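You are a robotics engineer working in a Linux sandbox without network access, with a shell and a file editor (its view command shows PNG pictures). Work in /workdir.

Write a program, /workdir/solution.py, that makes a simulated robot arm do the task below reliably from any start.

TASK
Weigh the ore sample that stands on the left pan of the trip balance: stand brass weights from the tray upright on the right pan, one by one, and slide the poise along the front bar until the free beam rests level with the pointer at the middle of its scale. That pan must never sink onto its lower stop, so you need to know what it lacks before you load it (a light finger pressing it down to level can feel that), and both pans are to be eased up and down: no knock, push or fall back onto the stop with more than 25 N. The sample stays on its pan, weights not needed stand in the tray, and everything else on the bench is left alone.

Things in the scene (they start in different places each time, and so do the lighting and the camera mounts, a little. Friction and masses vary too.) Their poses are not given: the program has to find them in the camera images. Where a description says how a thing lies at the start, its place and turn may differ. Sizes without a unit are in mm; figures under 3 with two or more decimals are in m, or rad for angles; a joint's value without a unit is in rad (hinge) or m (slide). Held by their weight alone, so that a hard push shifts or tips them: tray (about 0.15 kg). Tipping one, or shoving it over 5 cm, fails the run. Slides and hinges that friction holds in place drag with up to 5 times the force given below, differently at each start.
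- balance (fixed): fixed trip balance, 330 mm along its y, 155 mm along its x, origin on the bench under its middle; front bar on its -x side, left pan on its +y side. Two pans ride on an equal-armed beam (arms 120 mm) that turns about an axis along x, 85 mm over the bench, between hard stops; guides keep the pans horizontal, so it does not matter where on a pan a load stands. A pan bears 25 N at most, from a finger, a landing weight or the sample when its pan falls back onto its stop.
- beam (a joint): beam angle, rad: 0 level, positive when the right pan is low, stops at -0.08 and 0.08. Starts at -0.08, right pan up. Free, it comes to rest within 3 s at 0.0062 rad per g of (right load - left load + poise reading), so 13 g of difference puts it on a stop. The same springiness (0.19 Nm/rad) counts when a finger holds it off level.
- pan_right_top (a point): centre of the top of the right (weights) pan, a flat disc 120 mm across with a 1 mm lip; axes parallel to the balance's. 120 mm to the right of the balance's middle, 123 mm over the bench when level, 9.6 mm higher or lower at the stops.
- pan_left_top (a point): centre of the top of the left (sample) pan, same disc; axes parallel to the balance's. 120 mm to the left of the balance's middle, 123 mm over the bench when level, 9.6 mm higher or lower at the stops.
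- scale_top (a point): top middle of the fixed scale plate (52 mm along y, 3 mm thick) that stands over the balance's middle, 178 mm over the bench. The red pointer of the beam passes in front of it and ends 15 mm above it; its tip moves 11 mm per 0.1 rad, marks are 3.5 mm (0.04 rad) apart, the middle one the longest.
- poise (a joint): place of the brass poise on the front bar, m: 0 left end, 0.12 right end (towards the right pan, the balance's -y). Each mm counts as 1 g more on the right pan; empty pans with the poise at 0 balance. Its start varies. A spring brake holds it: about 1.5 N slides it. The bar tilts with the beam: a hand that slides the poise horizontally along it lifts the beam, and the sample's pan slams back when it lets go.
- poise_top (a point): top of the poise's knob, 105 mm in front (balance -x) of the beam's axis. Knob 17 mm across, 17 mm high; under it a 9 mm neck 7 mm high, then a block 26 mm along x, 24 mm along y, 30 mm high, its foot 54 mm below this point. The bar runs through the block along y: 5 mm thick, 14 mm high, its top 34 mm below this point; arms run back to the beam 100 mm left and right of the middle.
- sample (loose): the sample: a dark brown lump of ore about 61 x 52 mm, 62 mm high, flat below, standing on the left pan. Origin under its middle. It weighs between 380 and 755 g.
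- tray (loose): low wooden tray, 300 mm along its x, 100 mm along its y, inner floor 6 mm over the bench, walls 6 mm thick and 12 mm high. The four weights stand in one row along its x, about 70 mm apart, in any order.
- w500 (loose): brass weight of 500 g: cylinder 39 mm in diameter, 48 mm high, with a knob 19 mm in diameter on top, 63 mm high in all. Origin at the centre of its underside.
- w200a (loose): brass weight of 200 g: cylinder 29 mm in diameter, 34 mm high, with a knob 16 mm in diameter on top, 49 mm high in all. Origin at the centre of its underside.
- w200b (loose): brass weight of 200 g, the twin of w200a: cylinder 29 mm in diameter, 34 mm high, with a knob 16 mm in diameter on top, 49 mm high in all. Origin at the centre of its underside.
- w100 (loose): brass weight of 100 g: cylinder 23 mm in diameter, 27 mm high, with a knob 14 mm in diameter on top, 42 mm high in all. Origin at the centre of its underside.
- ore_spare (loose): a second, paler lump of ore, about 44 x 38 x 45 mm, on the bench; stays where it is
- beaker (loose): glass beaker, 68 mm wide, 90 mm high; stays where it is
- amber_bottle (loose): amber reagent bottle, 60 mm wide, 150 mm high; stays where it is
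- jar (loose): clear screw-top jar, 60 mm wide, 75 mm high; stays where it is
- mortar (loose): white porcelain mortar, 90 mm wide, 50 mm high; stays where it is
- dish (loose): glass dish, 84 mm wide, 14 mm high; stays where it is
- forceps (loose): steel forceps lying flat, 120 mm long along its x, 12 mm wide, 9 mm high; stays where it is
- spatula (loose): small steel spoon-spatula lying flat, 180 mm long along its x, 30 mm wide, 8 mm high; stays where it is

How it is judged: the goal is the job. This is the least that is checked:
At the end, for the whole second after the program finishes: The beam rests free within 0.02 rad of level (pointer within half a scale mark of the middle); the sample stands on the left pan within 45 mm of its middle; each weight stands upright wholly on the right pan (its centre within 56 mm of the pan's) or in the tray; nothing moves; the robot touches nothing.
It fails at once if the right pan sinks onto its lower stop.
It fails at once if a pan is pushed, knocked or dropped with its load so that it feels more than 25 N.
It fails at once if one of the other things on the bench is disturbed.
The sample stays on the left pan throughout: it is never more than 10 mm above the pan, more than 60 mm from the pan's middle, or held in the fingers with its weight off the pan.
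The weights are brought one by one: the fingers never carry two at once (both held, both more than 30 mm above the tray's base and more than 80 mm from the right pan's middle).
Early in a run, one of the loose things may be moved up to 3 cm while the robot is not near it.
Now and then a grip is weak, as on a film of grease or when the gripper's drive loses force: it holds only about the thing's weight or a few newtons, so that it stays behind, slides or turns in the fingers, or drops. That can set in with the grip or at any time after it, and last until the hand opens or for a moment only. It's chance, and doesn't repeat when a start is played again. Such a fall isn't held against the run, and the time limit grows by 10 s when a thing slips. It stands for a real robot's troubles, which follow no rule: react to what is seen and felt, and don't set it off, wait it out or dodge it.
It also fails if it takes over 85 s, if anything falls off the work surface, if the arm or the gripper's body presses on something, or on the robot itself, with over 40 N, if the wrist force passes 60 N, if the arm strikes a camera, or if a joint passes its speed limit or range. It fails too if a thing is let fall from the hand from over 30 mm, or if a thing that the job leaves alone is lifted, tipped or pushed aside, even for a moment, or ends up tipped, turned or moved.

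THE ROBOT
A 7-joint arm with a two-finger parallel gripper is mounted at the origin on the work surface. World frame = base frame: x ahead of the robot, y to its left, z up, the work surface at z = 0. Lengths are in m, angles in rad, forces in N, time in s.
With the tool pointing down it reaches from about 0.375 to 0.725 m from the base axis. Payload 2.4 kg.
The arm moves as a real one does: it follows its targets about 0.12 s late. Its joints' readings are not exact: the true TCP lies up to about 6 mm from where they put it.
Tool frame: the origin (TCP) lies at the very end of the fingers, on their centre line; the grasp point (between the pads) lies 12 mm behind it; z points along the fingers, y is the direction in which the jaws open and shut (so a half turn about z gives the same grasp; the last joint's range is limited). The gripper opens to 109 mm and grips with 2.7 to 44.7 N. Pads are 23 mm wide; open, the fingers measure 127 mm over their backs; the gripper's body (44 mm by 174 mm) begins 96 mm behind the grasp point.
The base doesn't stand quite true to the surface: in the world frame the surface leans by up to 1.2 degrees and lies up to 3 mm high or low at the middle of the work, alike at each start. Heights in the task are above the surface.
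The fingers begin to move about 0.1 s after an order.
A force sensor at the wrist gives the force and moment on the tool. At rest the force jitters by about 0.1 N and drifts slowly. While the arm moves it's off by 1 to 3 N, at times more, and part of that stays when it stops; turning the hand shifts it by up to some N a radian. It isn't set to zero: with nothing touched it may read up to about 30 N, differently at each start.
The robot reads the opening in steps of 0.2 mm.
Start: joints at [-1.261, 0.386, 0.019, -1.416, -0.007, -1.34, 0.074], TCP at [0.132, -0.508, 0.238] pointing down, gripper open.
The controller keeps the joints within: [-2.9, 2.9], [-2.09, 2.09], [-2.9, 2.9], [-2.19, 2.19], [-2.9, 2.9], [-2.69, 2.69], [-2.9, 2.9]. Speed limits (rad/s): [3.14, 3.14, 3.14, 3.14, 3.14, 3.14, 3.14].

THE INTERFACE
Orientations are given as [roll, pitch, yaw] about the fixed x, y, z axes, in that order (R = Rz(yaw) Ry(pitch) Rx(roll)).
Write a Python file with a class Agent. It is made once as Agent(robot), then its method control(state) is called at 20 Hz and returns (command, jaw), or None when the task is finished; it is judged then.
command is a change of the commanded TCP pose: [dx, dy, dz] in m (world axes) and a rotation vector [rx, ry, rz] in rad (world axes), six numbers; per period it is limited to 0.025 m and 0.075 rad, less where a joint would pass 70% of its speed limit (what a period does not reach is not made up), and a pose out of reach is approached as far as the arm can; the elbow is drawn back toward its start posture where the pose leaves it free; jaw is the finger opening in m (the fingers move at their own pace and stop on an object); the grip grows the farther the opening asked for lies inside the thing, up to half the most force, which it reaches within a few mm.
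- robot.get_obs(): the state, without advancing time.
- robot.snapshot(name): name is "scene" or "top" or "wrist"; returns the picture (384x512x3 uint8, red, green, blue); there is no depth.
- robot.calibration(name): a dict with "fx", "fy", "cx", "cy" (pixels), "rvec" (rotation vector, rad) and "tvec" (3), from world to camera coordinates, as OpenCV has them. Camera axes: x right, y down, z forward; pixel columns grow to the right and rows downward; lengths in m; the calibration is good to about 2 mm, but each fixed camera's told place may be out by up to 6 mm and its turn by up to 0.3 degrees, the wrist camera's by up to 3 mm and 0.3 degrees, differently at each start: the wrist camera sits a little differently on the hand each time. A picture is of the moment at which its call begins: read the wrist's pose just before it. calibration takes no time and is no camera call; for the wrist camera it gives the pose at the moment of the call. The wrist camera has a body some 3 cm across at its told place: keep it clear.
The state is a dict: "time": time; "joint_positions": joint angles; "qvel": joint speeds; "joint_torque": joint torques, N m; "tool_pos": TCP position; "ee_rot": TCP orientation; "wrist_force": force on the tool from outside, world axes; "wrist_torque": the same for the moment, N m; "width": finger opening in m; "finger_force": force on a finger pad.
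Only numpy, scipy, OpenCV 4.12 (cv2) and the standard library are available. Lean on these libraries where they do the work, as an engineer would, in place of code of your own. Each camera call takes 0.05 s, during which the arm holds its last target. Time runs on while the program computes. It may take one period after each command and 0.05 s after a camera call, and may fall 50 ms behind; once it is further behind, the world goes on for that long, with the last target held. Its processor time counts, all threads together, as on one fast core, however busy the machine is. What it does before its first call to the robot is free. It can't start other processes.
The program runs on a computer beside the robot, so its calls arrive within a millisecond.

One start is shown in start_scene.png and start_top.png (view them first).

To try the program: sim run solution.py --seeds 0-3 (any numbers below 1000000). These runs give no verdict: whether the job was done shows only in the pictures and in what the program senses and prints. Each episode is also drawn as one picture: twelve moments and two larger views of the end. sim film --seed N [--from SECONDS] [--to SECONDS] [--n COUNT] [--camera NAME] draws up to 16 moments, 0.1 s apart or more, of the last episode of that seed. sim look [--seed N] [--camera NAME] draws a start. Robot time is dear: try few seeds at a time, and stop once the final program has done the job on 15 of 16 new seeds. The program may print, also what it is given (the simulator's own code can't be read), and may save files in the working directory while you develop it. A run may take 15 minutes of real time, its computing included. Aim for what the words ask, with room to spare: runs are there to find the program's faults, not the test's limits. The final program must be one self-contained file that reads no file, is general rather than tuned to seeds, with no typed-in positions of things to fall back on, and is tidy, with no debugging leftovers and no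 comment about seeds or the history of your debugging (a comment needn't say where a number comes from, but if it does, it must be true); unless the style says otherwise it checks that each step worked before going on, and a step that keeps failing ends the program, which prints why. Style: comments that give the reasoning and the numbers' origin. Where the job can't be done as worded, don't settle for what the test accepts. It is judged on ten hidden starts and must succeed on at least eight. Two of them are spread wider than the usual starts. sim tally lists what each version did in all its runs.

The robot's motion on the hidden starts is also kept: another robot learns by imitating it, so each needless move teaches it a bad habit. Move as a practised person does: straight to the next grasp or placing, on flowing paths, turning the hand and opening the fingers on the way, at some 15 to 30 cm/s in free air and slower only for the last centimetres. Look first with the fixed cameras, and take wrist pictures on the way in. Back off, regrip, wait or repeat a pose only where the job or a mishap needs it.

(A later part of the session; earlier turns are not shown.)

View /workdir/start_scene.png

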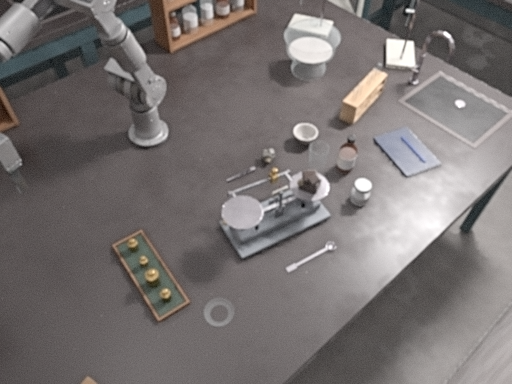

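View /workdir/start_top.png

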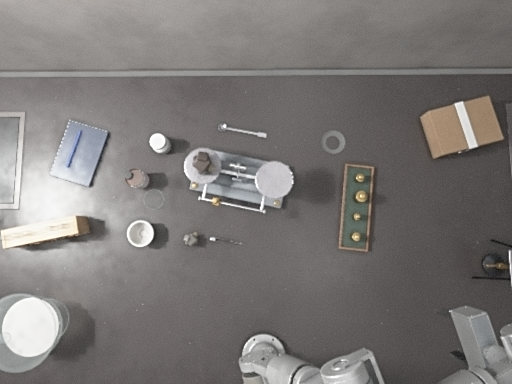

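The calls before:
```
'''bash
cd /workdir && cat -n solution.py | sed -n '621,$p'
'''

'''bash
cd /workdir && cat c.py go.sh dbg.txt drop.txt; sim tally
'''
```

```text
   621	        self.state = self.robot.get_obs()
   622	        calib = self.robot.calibration(camera)
   623	        view = View(self.robot.snapshot(camera), calib)
   624	        if camera == "wrist":
   625	            tcp, hand = self.tcp()
   626	            view.eye += hand @ self.lens_offset
   627	            if hide_hand:
   628	                view.hide_hand(tcp, hand, self.state["width"])
   629	        return view
   630	
   631	    def step(self, pos, turn=None):
   632	        if turn is not None:
   633	            self.turn = turn
   634	        spin = Rotation.from_matrix(hand_frame(*self.turn) @ self.hand.T).as_rotvec()
   635	        spin *= min(1.0, 1.1 * TURN_RATE * DT / (np.linalg.norm(spin) + 1e-12))
   636	        command = np.r_[pos - self.pos, spin]
   637	        self.velocity = command[:3] / DT
   638	        self.pos, self.hand = np.array(pos), rot(spin) @ self.hand
   639	        return command
   640	
   641	    def wait(self, seconds):
   642	        for _ in range(round(seconds / DT)):
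   643	            yield self.step(self.pos)
   644	
   645	    def brake(self):
   646	        while (speed := np.linalg.norm(self.velocity)) > 2 * ACCEL * DT:
   647	            yield self.step(self.pos + self.velocity * DT * (1 - 2 * ACCEL * DT / speed))
   648	        yield self.step(self.pos)
   649	
   650	    def glide(self, goal, via=(), turn=None, speed=FAST, end_speed=0.0, until=None):
   651	        """Flow on from the present speed to `goal`, round the corners via = [(point, cut), ...].
   652	
   653	        The hand turns on the way, but not before it has risen to the first corner. Returns True,
   654	        still moving, as soon as until() holds.
   655	        """
   656	        path = rounded_path([self.pos, *(p for p, _ in via), goal], [cut for _, cut in via])
   657	        times = path_times(path, speed, np.linalg.norm(self.velocity), end_speed)
   658	        turns = self.turns_to(self.turn if turn is None else turn)
   659	        angle = np.linalg.norm(np.diff(turns, axis=0), axis=1).sum()
   660	        rising = via and via[0][0][2] > self.pos[2]
   661	        t_from = times[np.linalg.norm(path - via[0][0], axis=1).argmin()] if rising else 0.0
   662	        t_turn = 0.75 * (times[-1] - t_from) + 1e-6
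   663	        stretch = max(1.0, 1.5 * angle / TURN_RATE / t_turn)  # a smoothstep's top rate is 1.5 times its mean
   664	        times = np.where(times > t_from, t_from + (times - t_from) * stretch, times)
   665	        for t in np.linspace(0, times[-1], int(times[-1] / DT) + 2)[1:]:
   666	            u = np.clip((t - t_from) / (t_turn * stretch), 0, 1)
   667	            yield self.step(interpolate(t, times, path),
   668	                            interpolate(u * u * (3 - 2 * u), np.linspace(0, 1, len(turns)), turns))
   669	            if until is not None and until():
   670	                return True
   671	        return False
   672	
   673	    def turns_to(self, turn):
   674	        """The way to another turn. Long yaws are made nearly upright: leaning, the wrist would sweep a wide arc."""
   675	        upright = [self.turn * [1, 0], turn * [1, 0]] if abs(turn[0] - self.turn[0]) > 0.6 else []
   676	        return rounded_path([self.turn, *upright, turn], [0.4] * len(upright))
   677	
   678	    def swing(self, goal, via, turn):
   679	        """Glide to a halt with a large turn, in which joint speed limits can swallow part of the commands."""
   680	        yield from self.glide(goal, via, turn, CARRY)
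   681	        for _ in range(3):
   682	            yield from self.wait(0.3)
   683	            tcp, hand = self.tcp()
   684	            if np.linalg.norm(tcp - goal) < 0.005 and Rotation.from_matrix(hand @ self.hand.T).magnitude() < 0.012:
   685	                return
   686	            self.pos, self.hand = tcp, hand
   687	            yield from self.glide(goal, speed=0.1)
   688	        raise Failure("the arm cannot reach a pose that it needs")
   689	
   690	    def within(self, goal, distance):
   691	        return lambda: np.linalg.norm(self.pos - goal) < distance
   692	
   693	    def rise(self, z):
   694	        """A corner straight above the hand: at height z, or as far up as its speed carries it."""
   695	        return at_height(self.pos, max(z, self.pos[2] + 0.001 + max(self.velocity[2], 0) ** 2 / ACCEL)), 0.03
   696	
   697	    def touch_down(self, lowest, threshold):
   698	        """Creep down until something bears the hand up. Returns the force read before, None if nothing does.
   699	
   700	        The wrist sensor's zero wanders, so each reading is compared with those just before it.
   701	        """
   702	        free = [state["wrist_force"][2] for state in list(self.history)[-3:]]
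   703	        while self.pos[2] > lowest:
   704	            yield self.step(self.pos - CREEP * DT * Z)
   705	            zero = np.median(free[-12:])
   706	            if self.state["wrist_force"][2] - zero > threshold:
   707	                yield from self.wait(0.15)
   708	                if self.mean("wrist_force", 3)[2] - zero > threshold:
   709	                    return zero
   710	            free.append(self.state["wrist_force"][2])
   711	        return None
   712	
   713	    def grip(self, size):
   714	        """Close on a thing of this size; True if it is there."""
   715	        self.jaw = size - SQUEEZE
   716	        yield from self.wait(0.2)
   717	        for _ in range(20):
   718	            before = self.state["width"]
   719	            yield self.step(self.pos)
   720	            if before - self.state["width"] < 0.0003:
   721	                break
   722	        return abs(self.state["width"] - size) < 0.003
   723	
   724	    def let_go(self, opening):
   725	        self.jaw = opening
   726	        for _ in range(20):
   727	            yield self.step(self.pos)
   728	            if self.state["width"] > opening - 0.006:
   729	                return
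   730	        raise Failure("the fingers do not open")
   731	
   732	
   733	# ----------------------------------------------------------------------------------- the job
   734	
   735	class Agent(Arm):
   736	    def __init__(self, robot):
   737	        super().__init__(robot)
   738	        self.balance = self.tray = None
   739	        self.first_views = {}
   740	        self.spare, self.on_pan = [], []
   741	        self.pan_z = None  # of the right pan on its upper stop, as felt
   742	        self.lack = None  # grams that the right side is short of
   743	        self.job = self.run()
   744	
   745	    def control(self, state):
   746	        self.state = state
   747	        self.history.append(state)
   748	        try:
   749	            command = next(self.job)
   750	        except StopIteration:
   751	            return None
   752	        except Failure as why:
   753	            print(f"Stopped at {state['time']:.1f} s: {why}.")
   754	            return None
   755	        return command, self.jaw
   756	
   757	    @property
   758	    def work_turn(self):
   759	        return np.array([self.balance.yaw - np.pi / 2, 0.0])
   760	
   761	    @property
   762	    def clear_z(self):
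   763	        """A height at which the fingertips pass over the right pan and what is on it."""
   764	        return self.pan_z + max([0.04] + [w.kind.height + 0.02 for w in self.on_pan])
   765	
   766	    def run(self):
   767	        self.survey()
   768	        yield from self.weigh()
   769	        sample_mass = self.lack + 1000 * self.balance.poise
   770	        # Leave the poise 10 to 110 g of its 120, so that it has room to correct either way.
   771	        load = int(np.clip((sample_mass - 10) // 100 * 100, min(LOADS), max(LOADS)))
   772	        print(f"The sample feels like {sample_mass:.0f} g; loading {load} g.")
   773	        yield from self.make_room(load)
   774	        # Two weights go side by side across the jaws' line, the first on the far side from the tray.
   775	        for grams, offset in zip(LOADS[load], (0.026, -0.026) if len(LOADS[load]) == 2 else (0.0,)):
   776	            yield from self.bring(grams, offset)
   777	        angle = yield from self.level_beam()
   778	        print(f"The beam rests at {angle:+.3f} rad with {load} g and the poise at {1000 * self.balance.poise:.1f} g.")
   779	
   780	    def survey(self):
   781	        self.first_views = {camera: self.look(camera) for camera in ("top", "scene")}
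   782	        self.lens_offset = lens_offset(self.look(hide_hand=False), *self.tcp(), self.state["width"])
   783	        top = self.first_views["top"]
   784	        self.balance = find_balance(top)
   785	        self.balance.poise = find_poise(top, self.balance)
   786	        self.tray = find_tray(top)
   787	        self.spare = find_weights(top, self.tray)
   788	
   789	    def weigh(self):
   790	        """Ease the right pan down to level with the closed fingertips, and back up."""
   791	        self.jaw = 0.0
   792	        pan = self.balance.pan()
   793	        yield from self.glide(pan + 0.02 * Z, [(pan + 0.10 * Z, 0.08)], self.work_turn, until=self.within(pan, 0.065))
   794	        # The top camera's and the arm's errors together come to some 2 cm at worst.
   795	        self.balance = refine(self.look(), self.balance, FROM_WRIST, reach=0.021)
   796	        pan = self.balance.pan()
   797	        yield from self.glide(pan + 0.009 * Z, [(pan + 0.027 * Z, 0.015)], self.work_turn, 0.12, CREEP)
   798	        zero = yield from self.touch_down(pan[2] - 0.009, 1.3)  # the pan needs at least 2.4 N to move
   799	        if zero is None:
   800	            raise Failure("the right pan is not felt where it was seen")
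   801	        # The touch also shows by how much the wrist camera misjudges heights.
   802	        self.pan_z = self.mean("tool_pos", 4)[2]
   803	        self.lens_offset[2] -= self.pan_z - pan[2]
   804	        self.balance.origin[2] += self.pan_z - pan[2]
   805	
   806	        yield from self.glide(at_height(self.pos, self.pan_z - ARM * STOP), speed=0.02)
   807	        yield from self.wait(0.65)  # until the beam's damping no longer adds to the force
   808	        spring = (STOP - (self.pan_z - self.mean("tool_pos", 4)[2]) / ARM) / RAD_PER_G
   809	        # The two pads share the load, and read it to about 2 g. The wrist sensor has been as
   810	        # much as 55 g out, so it serves only to catch a gross error.
   811	        self.lack = 2 * self.mean("finger_force", 4) / N_PER_G + spring
   812	        by_wrist = (self.mean("wrist_force", 10)[2] - zero) / N_PER_G + spring
   813	        yield from self.glide(at_height(self.pos, self.pan_z - 0.002), speed=0.02, end_speed=CREEP)
   814	        yield from self.glide(at_height(self.pos, self.pan_z + 0.012), speed=CREEP, end_speed=CREEP,
   815	                              until=lambda: self.state["finger_force"] < 0.5)  # the stop has taken over
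   816	        if abs(self.lack - by_wrist) > 120:
   817	            raise Failure(f"the pads feel {self.lack:.0f} g on the pan but the wrist {by_wrist:.0f} g")
   818	
   819	    # The poise
   820	
   821	    def come_over_poise(self):
   822	        """Fly in over the poise with the beam on its stop, and sight it at the start of the descent."""
   823	        self.jaw = max(self.jaw, POISE_JAW)
   824	        grip = self.balance.poise_centre()
   825	        high = max(self.clear_z, grip[2] + 0.125)
   826	        yield from self.glide(grip, [self.rise(high), (at_height(grip, high), 0.04)], self.work_turn,
   827	                              until=self.within(grip, 0.095))
   828	        view = self.look()
   829	        self.balance = refine(view, self.balance, FROM_WRIST, reach=0.003)
   830	        self.balance.poise = find_poise(view, self.balance)
   831	
   832	    def slide_poise(self, grams):
   833	        """Slide the poise along the bar as it is tilted now.
   834	
   835	        The block is held front and back at the height of the beam's axis, so neither closing
   836	        the fingers nor the drag of the brake turns the beam.
   837	        """
   838	        balance = self.balance
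   839	        shift = np.clip(balance.poise + grams / 1000, 0.0, POISE_RANGE) - balance.poise
   840	        along = -np.sign(shift) * balance.beam_R[:, 1]
   841	        grip = balance.poise_centre() + 0.001 * Z
   842	        self.jaw = POISE_JAW
   843	        yield from self.glide(grip, [(grip + 0.06 * Z, 0.03)], self.work_turn, NEAR)
   844	        yield from self.wait(0.2)
   845	        zero = self.mean("wrist_force", 3)
   846	        held = yield from self.grip(0.026)
   847	
   848	        # Sideways the arm yields about 1 mm per N, so the order runs well ahead of the hand. Travel
   849	        # is therefore judged by the measured pose, and so is the height along the sloping bar.
   850	        start, origin = self.tcp()[0], self.pos
   851	        goal = abs(shift) + 0.0007  # the poise is seen to stay about this far behind the hand
   852	        ordered = speed = done = expected = 0.0
   853	        give = np.zeros(3)
   854	
   855	        def order(travel):
   856	            """Yielding to the force across the bar keeps the hand from levering the beam."""
   857	            force = self.mean("wrist_force", 2) - zero
   858	            across = force - along * (force @ along)
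   859	            give[:] += 3e-5 * (across - np.clip(across, -1.0, 1.0))
   860	            return self.step(origin + at_height(along * travel, along[2] * expected) + give)
   861	
   862	        for _ in range(120 if held else 0):
   863	            before, done = done, (self.tcp()[0] - start) @ along
   864	            expected = done + (done - before) * LAG / DT
   865	            jammed = abs((self.state["wrist_force"] - zero) @ along) > 14  # the brake drags with 7.5 N at most
   866	            if expected > goal or jammed or self.state["width"] < 0.023:
   867	                break
   868	            speed = min(np.clip(2.2 * (goal - done), 0.008, 0.07), speed + 0.008)
   869	            ordered += speed * DT
   870	            yield order(ordered)
   871	        # Let the strain out of the arm, or hand and beam would spring when the fingers open.
   872	        for i in range(16 if held else 0):
   873	            ordered += 0.35 * (expected - 0.003 - ordered)
   874	            yield order(ordered)
   875	            if i >= 6 and abs(self.mean("wrist_force", 2)[2] - zero[2]) < 4:  # it falls further while the order takes effect
   876	                break
   877	        yield from self.let_go(POISE_JAW)
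   878	
   879	    def sight_slid_poise(self, view):
   880	        """Count only what the poise is seen to have moved, since it may have slipped in the fingers."""
   881	        place = find_poise(view, self.balance)
   882	        self.lack -= 1000 * (place - self.balance.poise)
   883	        self.balance.poise = place
   884	
   885	    def make_room(self, load):
   886	        """Slide the poise back beforehand if the load would otherwise weigh the right pan down."""
< truncated lines 267-381 >
...miss when it is at this weight, as upright cylinders (middle of top, radius)."""
  1002	        balance = self.balance
  1003	        found = [(w.base + w.kind.height * Z, w.kind.radius) for w in self.spare + self.on_pan if w is not weight]
  1004	        found += [(balance.point(BAR_X, y, 0.11), 0.012) for y in span(0.11, 0.02)]
  1005	        found += [(balance.point(0.005, y, 0.195), 0.012) for y in span(0.02, 0.02)]  # scale and pointer
  1006	        found += [(balance.point(x, -0.145, 0.025), 0.022) for x in span(0.057, 0.019)]  # the base's right end
  1007	        if weight.base[2] < self.pan_z - 0.04:
  1008	            found.append((balance.pan() + 0.002 * Z, LIP_R))
  1009	        return found
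  1010	
  1011	    def plan_grasp(self, weight):
  1012	        """TCP, turn and finger opening for a weight: the first in order of preference that has room."""
  1013	        kind, obstacles = weight.kind, self.obstacles(weight)
  1014	        if weight.heading is None:
  1015	            # Low on the body, which leaves the most pad on it, yet above the tray's wall.
  1016	            poses = [(weight.base + 0.3 * kind.shoulder * Z, self.work_turn + [yaw, 0])
  1017	                     for yaw in np.radians(sorted(range(-60, 121, 10), key=abs))]
  1018	            enough = 0.008
  1019	        else:
  1020	            poses = self.lying_grasps(weight)
  1021	            rim = self.tray.origin + rim_line(0.003, 4)[:, :3] @ self.tray.R.T
  1022	            obstacles += [(p - 0.003 * Z, 0.003) for p in rim]  # the fingers may all but touch the wall's top
  1023	            enough = 0.003
  1024	        options = [(clearance(grip, hand_frame(*turn), opening, obstacles), grip, turn, opening)
  1025	                   for opening in (2 * kind.radius + JAW_PLAY, 2 * kind.radius + JAW_PLAY / 2) for grip, turn in poses
  1026	                   if abs(turn[0] - np.arctan2(grip[1], grip[0])) < 2.5]  # the last joint ends at 2.9
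  1027	        room, *plan = max(options, key=lambda option: min(option[0], enough), default=(-1.0,))
  1028	        if room < -0.002:
  1029	            raise Failure(f"the hand cannot get at the {kind.grams} g weight")
  1030	        return plan
  1031	
  1032	    def lying_grasps(self, weight):
  1033	        """Poses across a lying weight with the wrist leaning to its knob, so that a quarter turn stands it up."""
  1034	        kind, poses = weight.kind, []
  1035	        floor = weight.base[2] - kind.radius
  1036	        for lean, k, gap in product(LEANS, range(-3, 2), (0.004, 0.008)):
  1037	            # The pads' corners stay `gap` off the floor now, and 5 mm off the pan when the weight is stood up.
  1038	            along = max(0.0125 * np.cos(lean) + 0.005, 0.4 * kind.shoulder)
  1039	            grip = at_height(weight.base + weight.R[:, 2] * along, floor + 0.0125 * np.sin(lean) + gap)
  1040	            turn = np.array([weight.heading + k * np.pi, (-1.0) ** k * max(lean, 1e-3)])
  1041	            if min(reach_margin(grip + z * Z, hand_frame(*turn)) for z in (0, 0.06)) > 0:
  1042	                poses.append((grip, turn))
  1043	        return poses
  1044	
  1045	    def grasp(self, weight):
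  1046	        grip, turn, opening = self.plan_grasp(weight)
  1047	        self.jaw = opening
  1048	        if weight.heading is None:
  1049	            yield from self.glide(grip, [(grip + 0.085 * Z, 0.02)], turn, NEAR)
  1050	        else:  # turn while still high; the fingertips then come so near the floor that they feel their way
  1051	            yield from self.swing(drawn_in(at_height(grip, max(self.pos[2] - 0.03, grip[2] + 0.1)), turn), [], turn)
  1052	            yield from self.glide(grip + 0.010 * Z, [(grip + 0.07 * Z, 0.02)], speed=0.12, end_speed=CREEP)
  1053	            yield from self.touch_down(grip[2], 2.0)
  1054	        yield from self.wait(0.1)
  1055	        if (yield from self.grip(2 * weight.kind.radius)):
  1056	            return True
  1057	        yield from self.let_go(opening)
  1058	        return False
  1059	
  1060	    def place_in_hand(self, weight, base, shifts):
  1061	        """Which of the shifts from `base` (all in tool axes) best matches the standing weight in the fingers."""
  1062	        view = self.look(hide_hand=False)
  1063	        tcp, hand = self.tcp()
  1064	        edges = Weight(weight.kind, tcp + hand @ base).edges()
  1065	        return shifts[best_match(view, shifted(edges, shifts @ hand.T))]
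  1066	
  1067	    def standing_turn(self, weight, spot):
  1068	        """The turn that stands up a weight gripped lying: the wrist leans out over the balance's right end.
  1069	
  1070	        Within 45 degrees of that direction the fingers miss the other weight on the pan.
  1071	        """
  1072	        pitch = self.turn[1] - np.sign(self.turn[1]) * np.pi / 2
  1073	        turns = [np.array([self.work_turn[0] + yaw + (np.pi if pitch < 0 else 0), pitch])
  1074	                 for yaw in np.radians(np.arange(-45, 46, 15))]
  1075	        tcp = at_height(spot, self.pan_z + 0.016)
  1076	        obstacles = [(w.base + w.kind.height * Z, w.kind.radius) for w in self.spare]
  1077	        return max(turns, key=lambda turn: min(reach_margin(tcp, hand_frame(*turn)),
  1078	                                               10 * clearance(tcp, hand_frame(*turn), 0.05, obstacles)))
  1079	
  1080	    def dropped(self, weight):
  1081	        return self.state["width"] < 2 * weight.kind.radius - SQUEEZE / 2
  1082	
  1083	    def ease_off_pan(self):
  1084	        """A weight taken from the pan itself is lifted slowly, since the pan rises with it to its stop."""
  1085	        if self.pos[2] > self.pan_z - 0.03:
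  1086	            yield from self.glide(at_height(self.pos, self.pan_z + 0.025), speed=0.02, end_speed=0.02)
  1087	
  1088	    def set_down(self, weight, goal, margin):
  1089	        """Lower the held weight to `goal`, the last `margin` of the way by touch; False if it dropped."""
  1090	        if not self.dropped(weight):
  1091	            yield from self.glide(goal + margin * Z, speed=0.1, end_speed=CREEP, until=lambda: self.dropped(weight))
  1092	        if not self.dropped(weight):
  1093	            # The pan may yield to as little as 1.8 N. 10 mm is only half way to its lower stop.
  1094	            if (yield from self.touch_down(goal[2] - 0.010, 1.1)) is None and not self.dropped(weight):
  1095	                raise Failure(f"the {weight.kind.grams} g weight does not meet the pan")
  1096	        if self.dropped(weight):
  1097	            return False
  1098	        yield from self.let_go(2 * weight.kind.radius + JAW_PLAY)
  1099	        return True
  1100	
  1101	    def stands_at(self, weight, spot):
  1102	        weight.base, weight.heading = at_height(spot, self.pan_z), None
  1103	        return fit_standing(self.look(hide_hand=False), weight, 0.006, 0.003)
  1104	
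  1105	    def carry(self, weight, spot, regrip=True):
  1106	        """Carry a weight gripped standing over to the pan and set it down; True if it then stands there."""
  1107	        kind, start = weight.kind, self.pos
  1108	        tcp, hand = self.tcp()
  1109	        base = hand.T @ (weight.base - tcp)
  1110	        search = np.array(list(product(span(0.005, 0.0005), [0.0], span(0.004, 0.001))))
  1111	        first_seen = base + self.place_in_hand(weight, base, search)
  1112	        goal = at_height(spot, self.pan_z) - hand_frame(*self.work_turn) @ base
  1113	        # High enough to clear the pan's rim even if the weight slides to the very ends of the pads.
  1114	        high = goal[2] + 0.7 * kind.shoulder + 0.008
  1115	        free_way = apart(start, self.balance.pan()) - PAN_R - kind.radius
  1116	        via = [(at_height(start, high), np.clip(free_way, 0.02, 0.08)), (at_height(goal, high), 0.02)]
  1117	
  1118	        def weak_at_lift_off():
  1119	            return self.state["finger_force"] < WEAK_GRIP and np.linalg.norm(self.pos - start) < 0.02
  1120	
  1121	        def over_goal():
  1122	            return apart(self.pos, goal) < 0.01 and self.velocity[2] < 0
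  1123	
  1124	        yield from self.ease_off_pan()
  1125	        yield from self.glide(goal + 0.006 * Z, via, self.work_turn, CARRY, CREEP,
  1126	                              until=lambda: self.dropped(weight) or weak_at_lift_off() or over_goal())
  1127	        if self.dropped(weight):
  1128	            return False
  1129	        if weak_at_lift_off():  # barely off the floor: put it back and take a fresh grip
  1130	            yield from self.brake()
  1131	            yield from self.glide(start, speed=0.05)
  1132	            yield from self.wait(0.15)
  1133	            yield from self.let_go(2 * kind.radius + JAW_PLAY)
  1134	            return regrip and (yield from self.grip(2 * kind.radius)) and (yield from self.carry(weight, spot, False))
  1135	        slid = self.place_in_hand(weight, first_seen, np.arange(0, 0.036, 0.0005)[:, None] * Z)[2]
  1136	        if not (yield from self.set_down(weight, goal, 0.006 + slid)):
  1137	            return False
  1138	        yield from self.glide(self.pos + 0.03 * Z, end_speed=NEAR)
  1139	        return self.stands_at(weight, spot)
  1140	
  1141	    def stand_up(self, weight, spot):
  1142	        """Carry a weight gripped lying over to the pan, turning it upright; True if it then stands there."""
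  1143	        tcp, hand = self.tcp()
  1144	        turn = self.standing_turn(weight, spot)
  1145	        goal = at_height(spot, self.pan_z) - hand_frame(*turn) @ hand.T @ (weight.base - tcp)
  1146	        high = self.clear_z + 0.04
  1147	        yield from self.ease_off_pan()
  1148	        yield from self.glide(drawn_in(at_height(self.pos, high), self.turn), [self.rise(self.pos[2] + 0.05)],
  1149	                              speed=CARRY, until=lambda: self.dropped(weight))
  1150	        if not self.dropped(weight):
  1151	            yield from self.swing(at_height(goal, high), [], turn)
  1152	        if not (yield from self.set_down(weight, goal, 0.012)):
  1153	            return False
  1154	        yield from self.swing(at_height(spot, self.pan_z + 0.11), [self.rise(self.pan_z + 0.11)], self.work_turn)
  1155	        return self.stands_at(weight, spot)
  1156	
  1157	    def floor_under(self, view, pixel, kind):
  1158	        """Height of what a weight seen at this pixel rests on: the pan, the tray or the bench."""
  1159	        if apart(view.on_plane(pixel, (self.pan_z + kind.radius) * Z), self.balance.pan()) < PAN_R + 0.005:
  1160	            return self.pan_z - ARM * (STOP + np.clip((kind.grams - self.lack) * RAD_PER_G, -STOP, STOP))
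  1161	        p = view.on_plane(pixel, self.tray.origin + (TRAY_FLOOR + kind.radius) * Z)
  1162	        if self.tray.holds(p):
  1163	            return self.tray.origin[2] + TRAY_FLOOR
  1164	        ends = self.tray.origin, self.balance.origin
  1165	        return np.average([end[2] for end in ends], weights=[1 / apart(p, end) for end in ends])
  1166	
  1167	    def known_brass(self, view):
  1168	        """Mask of what is accounted for: the other weights, the poise, the screws and the sample."""
  1169	        mask, balance = view.blank(), self.balance
  1170	        for weight in self.spare + self.on_pan:
  1171	            weight.paint(view, mask, grow=0.003)
  1172	        for point, radius in [(balance.poise_centre() + 0.015 * Z, 0.035), (balance.pan(1) + 0.03 * Z, 0.07),
  1173	                              *((balance.point(*screw), 0.014) for screw in SCREWS)]:
  1174	            u, v = view.project(point)
  1175	            if abs(u) + abs(v) < 3000:
  1176	                cv2.circle(mask, (int(u), int(v)), int(radius / view.metres_per_pixel(point)), 1, -1)
  1177	        return mask
  1178	
  1179	    def sight_neighbours(self, view, lost):
  1180	        """A falling weight may have shoved those next to it in the tray."""
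  1181	        for weight in self.spare:
  1182	            if apart(weight.base, lost.base) < 0.11 and view.shows(weight.edges()):
  1183	                if not fit_standing(view, weight, 0.006):
  1184	                    fit_standing(view, weight, 0.036)
  1185	
  1186	    def watch_for(self, lost):
  1187	        """The unaccounted-for weight under the wrist camera, once it has stopped rolling; None if not seen."""
  1188	        kind, last = lost.kind, None
  1189	        for _ in range(12):
  1190	            yield from self.wait(0.15)
  1191	            view = self.look()
  1192	            self.sight_neighbours(view, lost)
  1193	            blobs = sorted(view.brass_blobs(self.known_brass(view)), key=cv2.contourArea)[-2:]
  1194	            fits = [fit_fallen(view, kind, blob, self.floor_under(view, centroid(blob), kind)) for blob in blobs]
  1195	            weight, overlap = max(fits, key=lambda f: f[1], default=(None, 0.0))
  1196	            if overlap < 0.45:
  1197	                return None
  1198	            if last is not None and apart(weight.centre, last.centre) < 0.0015:
  1199	                break
  1200	            last = weight
  1201	        if weight.heading is None:
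  1202	            fit_standing(view, weight, 0.006)
  1203	        return weight
  1204	
  1205	    def find_again(self, weight):
  1206	        """Find a weight that slipped, and end above it with it sighted from there."""
  1207	        kind = weight.kind
  1208	        self.jaw = 2 * kind.radius + JAW_PLAY
  1209	        yield from self.brake()
  1210	        target = self.pos if self.pos[2] > self.pan_z else weight.base
  1211	        for _ in range(5):
  1212	            over_pan = apart(target, self.balance.pan()) < PAN_R + 0.01
  1213	            spot = at_height(target, self.pan_z + (0.11 if over_pan else 0.03))
  1214	            if apart(spot, self.pos) < 0.02 and np.abs(self.turn - self.work_turn).max() < 0.1:
  1215	                yield from self.glide(spot)
  1216	            else:
  1217	                high = max(self.clear_z + 0.02, spot[2])
  1218	                corner = drawn_in(self.rise(high)[0], self.turn)
  1219	                yield from self.swing(drawn_in(at_height(spot, high), self.work_turn), [(corner, 0.03)], self.work_turn)
  1220	            found = yield from self.watch_for(weight)
  1221	            if found is not None and apart(found.centre, target) < 0.04:
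  1222	                return found
  1223	            if found is not None:
  1224	                target = found.centre
  1225	                continue
  1226	            views = {camera: self.look(camera) for camera in self.first_views}
  1227	            gain, point = max((new_brass(view, self.first_views[camera], self.known_brass(view))
  1228	                               for camera, view in views.items()), key=lambda f: f[0])
  1229	            target = point if gain > 0.04 else weight.base
  1230	        raise Failure(f"the {kind.grams} g weight that slipped is not found")
```

```text
from lib import *
import time
rng=np.random.default_rng(0); bad=0;n=0; ms={}
for f in sorted(glob.glob('d/r_[bc]_*.pkl')):
  log,sh=pickle.load(open(f,'rb')); top=mk(sh[0]); T=find_tray(top)
  s=[s for s in sh if s['by']=='come_over_weight'][0]; v=mk(s)
  def fresh():
    a=Agent.__new__(Agent); a.tray=T; a.spare=find_weights(top,T); return a,min(a.spare,key=lambda w:apart(w.base,s['st']['tool_pos']))
  a,w=fresh(); t0=time.time(); k=a.sight_row(v,w); dt=time.time()-t0; truth=w.base.copy()
  print(f,w.kind.grams,k and k.grams,round(dt,3))
  for g in KINDS:
    a,w=fresh(); true=w.kind; w.kind=KINDS[g]; k=a.sight_row(v,w)
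    if k is not true: print('   misid',g,true.grams,k)
  for i in range(8):
    a,w=fresh(); d=.03*rot(Z,i*np.pi/4)[:,0]; w.base=w.base+d; k=a.sight_row(v,w); n+=1
    if k is not w.kind or apart(w.base,truth)>.0015: bad+=1; print('   bad',d,k,w.base-truth)
print(bad,n)
#!/bin/bash
# usage: go.sh tag seeds [extra]
(cat solution.py; echo "TAG='$1'"; cat wrap.txt $3) > dev_run.py; sim run dev_run.py --seeds $2

_A2=Agent
class Agent(_A2):
    def slide_poise(s,g):
        print('  slide %.1f from %.1f t=%.1f'%(g,s.balance.poise*1e3,s.state['time'])); yield from super().slide_poise(g)
    def sight_slid_poise(s,v):
        super().sight_slid_poise(v); print('  poise %.1f lack %.1f angle %.4f'%(s.balance.poise*1e3,s.lack,s.balance.angle))
    def touch_down(s,lo,th):
        r=yield from super().touch_down(lo,th); print('  touch %.1f above lowest'%((s.tcp()[0][2]-lo)*1e3), r is not None); return r
    def place_in_hand(s,w,b,sh):
        r=super().place_in_hand(w,b,sh); print('  inhand',(r*1e3).round(1)); return r
    def watch_for(s,k):
        r=yield from super().watch_for(k); print('  watch',r and (r.base.round(4),r.heading),round(s.state['time'],1)); return r

_A2=Agent
class Agent(_A2):
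    def slide_poise(s,g):
        print('  slide %.1f from %.1f t=%.1f'%(g,s.balance.poise*1e3,s.state['time'])); yield from super().slide_poise(g)
    def sight_slid_poise(s,v):
        super().sight_slid_poise(v); print('  poise %.1f lack %.1f angle %.4f'%(s.balance.poise*1e3,s.lack,s.balance.angle))
    def touch_down(s,lo,th):
        r=yield from super().touch_down(lo,th); print('  touch %.1f above lowest'%((s.tcp()[0][2]-lo)*1e3), r is not None); return r
    def place_in_hand(s,w,b,sh):
        r=super().place_in_hand(w,b,sh); print('  inhand',(r*1e3).round(1)); return r
    def watch_for(s,k):
        r=yield from super().watch_for(k); print('  watch',r and (r.base.round(4),r.heading),round(s.state['time'],1)); return r

_A3=Agent
class Agent(_A3):
    t_drop=None
    def control(s,st):
        r=super().control(st)
        if r is None: return r
        if s.t_drop is None and 'carry/glide' in s.where() and st['finger_force']>15:
            if not hasattr(s,'t0'):
                s.t0=st['time']; s.delay=DELAYS[int(abs(s.log[0]['wrist_force'][1])*1000)%len(DELAYS)]
            if st['time']-s.t0>s.delay: s.t_drop=st['time']; print('  DROP',s.delay,st['tool_pos'].round(3))
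        if s.t_drop and st['time']-s.t_drop<.12: return r[0],st['width']+.003
        return r
DELAYS=[.45,.7,1.0,1.3]
version 1, p0.py: 2 runs, on seeds 0-1; peak wrist force 0 N, highest fall 0 mm, largest shift of a thing to be left alone 0 mm
version 2, p1.py: 1 runs, on seeds 0; peak wrist force 5 N, highest fall 0 mm, largest shift of a thing to be left alone 0 mm
version 3, dev_run.py: 2 runs, on seeds 0-1; peak wrist force 8 N, highest fall 0 mm, largest shift of a thing to be left alone 0 mm
version 4, dev_run.py: 6 runs, on seeds 1-6; peak wrist force 8 N, highest fall 0 mm, largest shift of a thing to be left alone 0 mm
version 5, dev_run.py: 8 runs, on seeds 7-14; peak wrist force 10 N, highest fall 0 mm, largest shift of a thing to be left alone 0 mm
version 6, dev_run.py: 6 runs, on seeds 8-13; peak wrist force 66 N, highest fall 124 mm, largest shift of a thing to be left alone 0 mm
version 7, dev_run.py: 6 runs, on seeds 8-13; peak wrist force 10 N, highest fall 0 mm, largest shift of a thing to be left alone 0 mm
version 8, dev_run.py: 6 runs, on seeds 8-13; peak wrist force 12 N, highest fall 100 mm, largest shift of a thing to be left alone 0 mm
The program as it stands hasn't run.
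```

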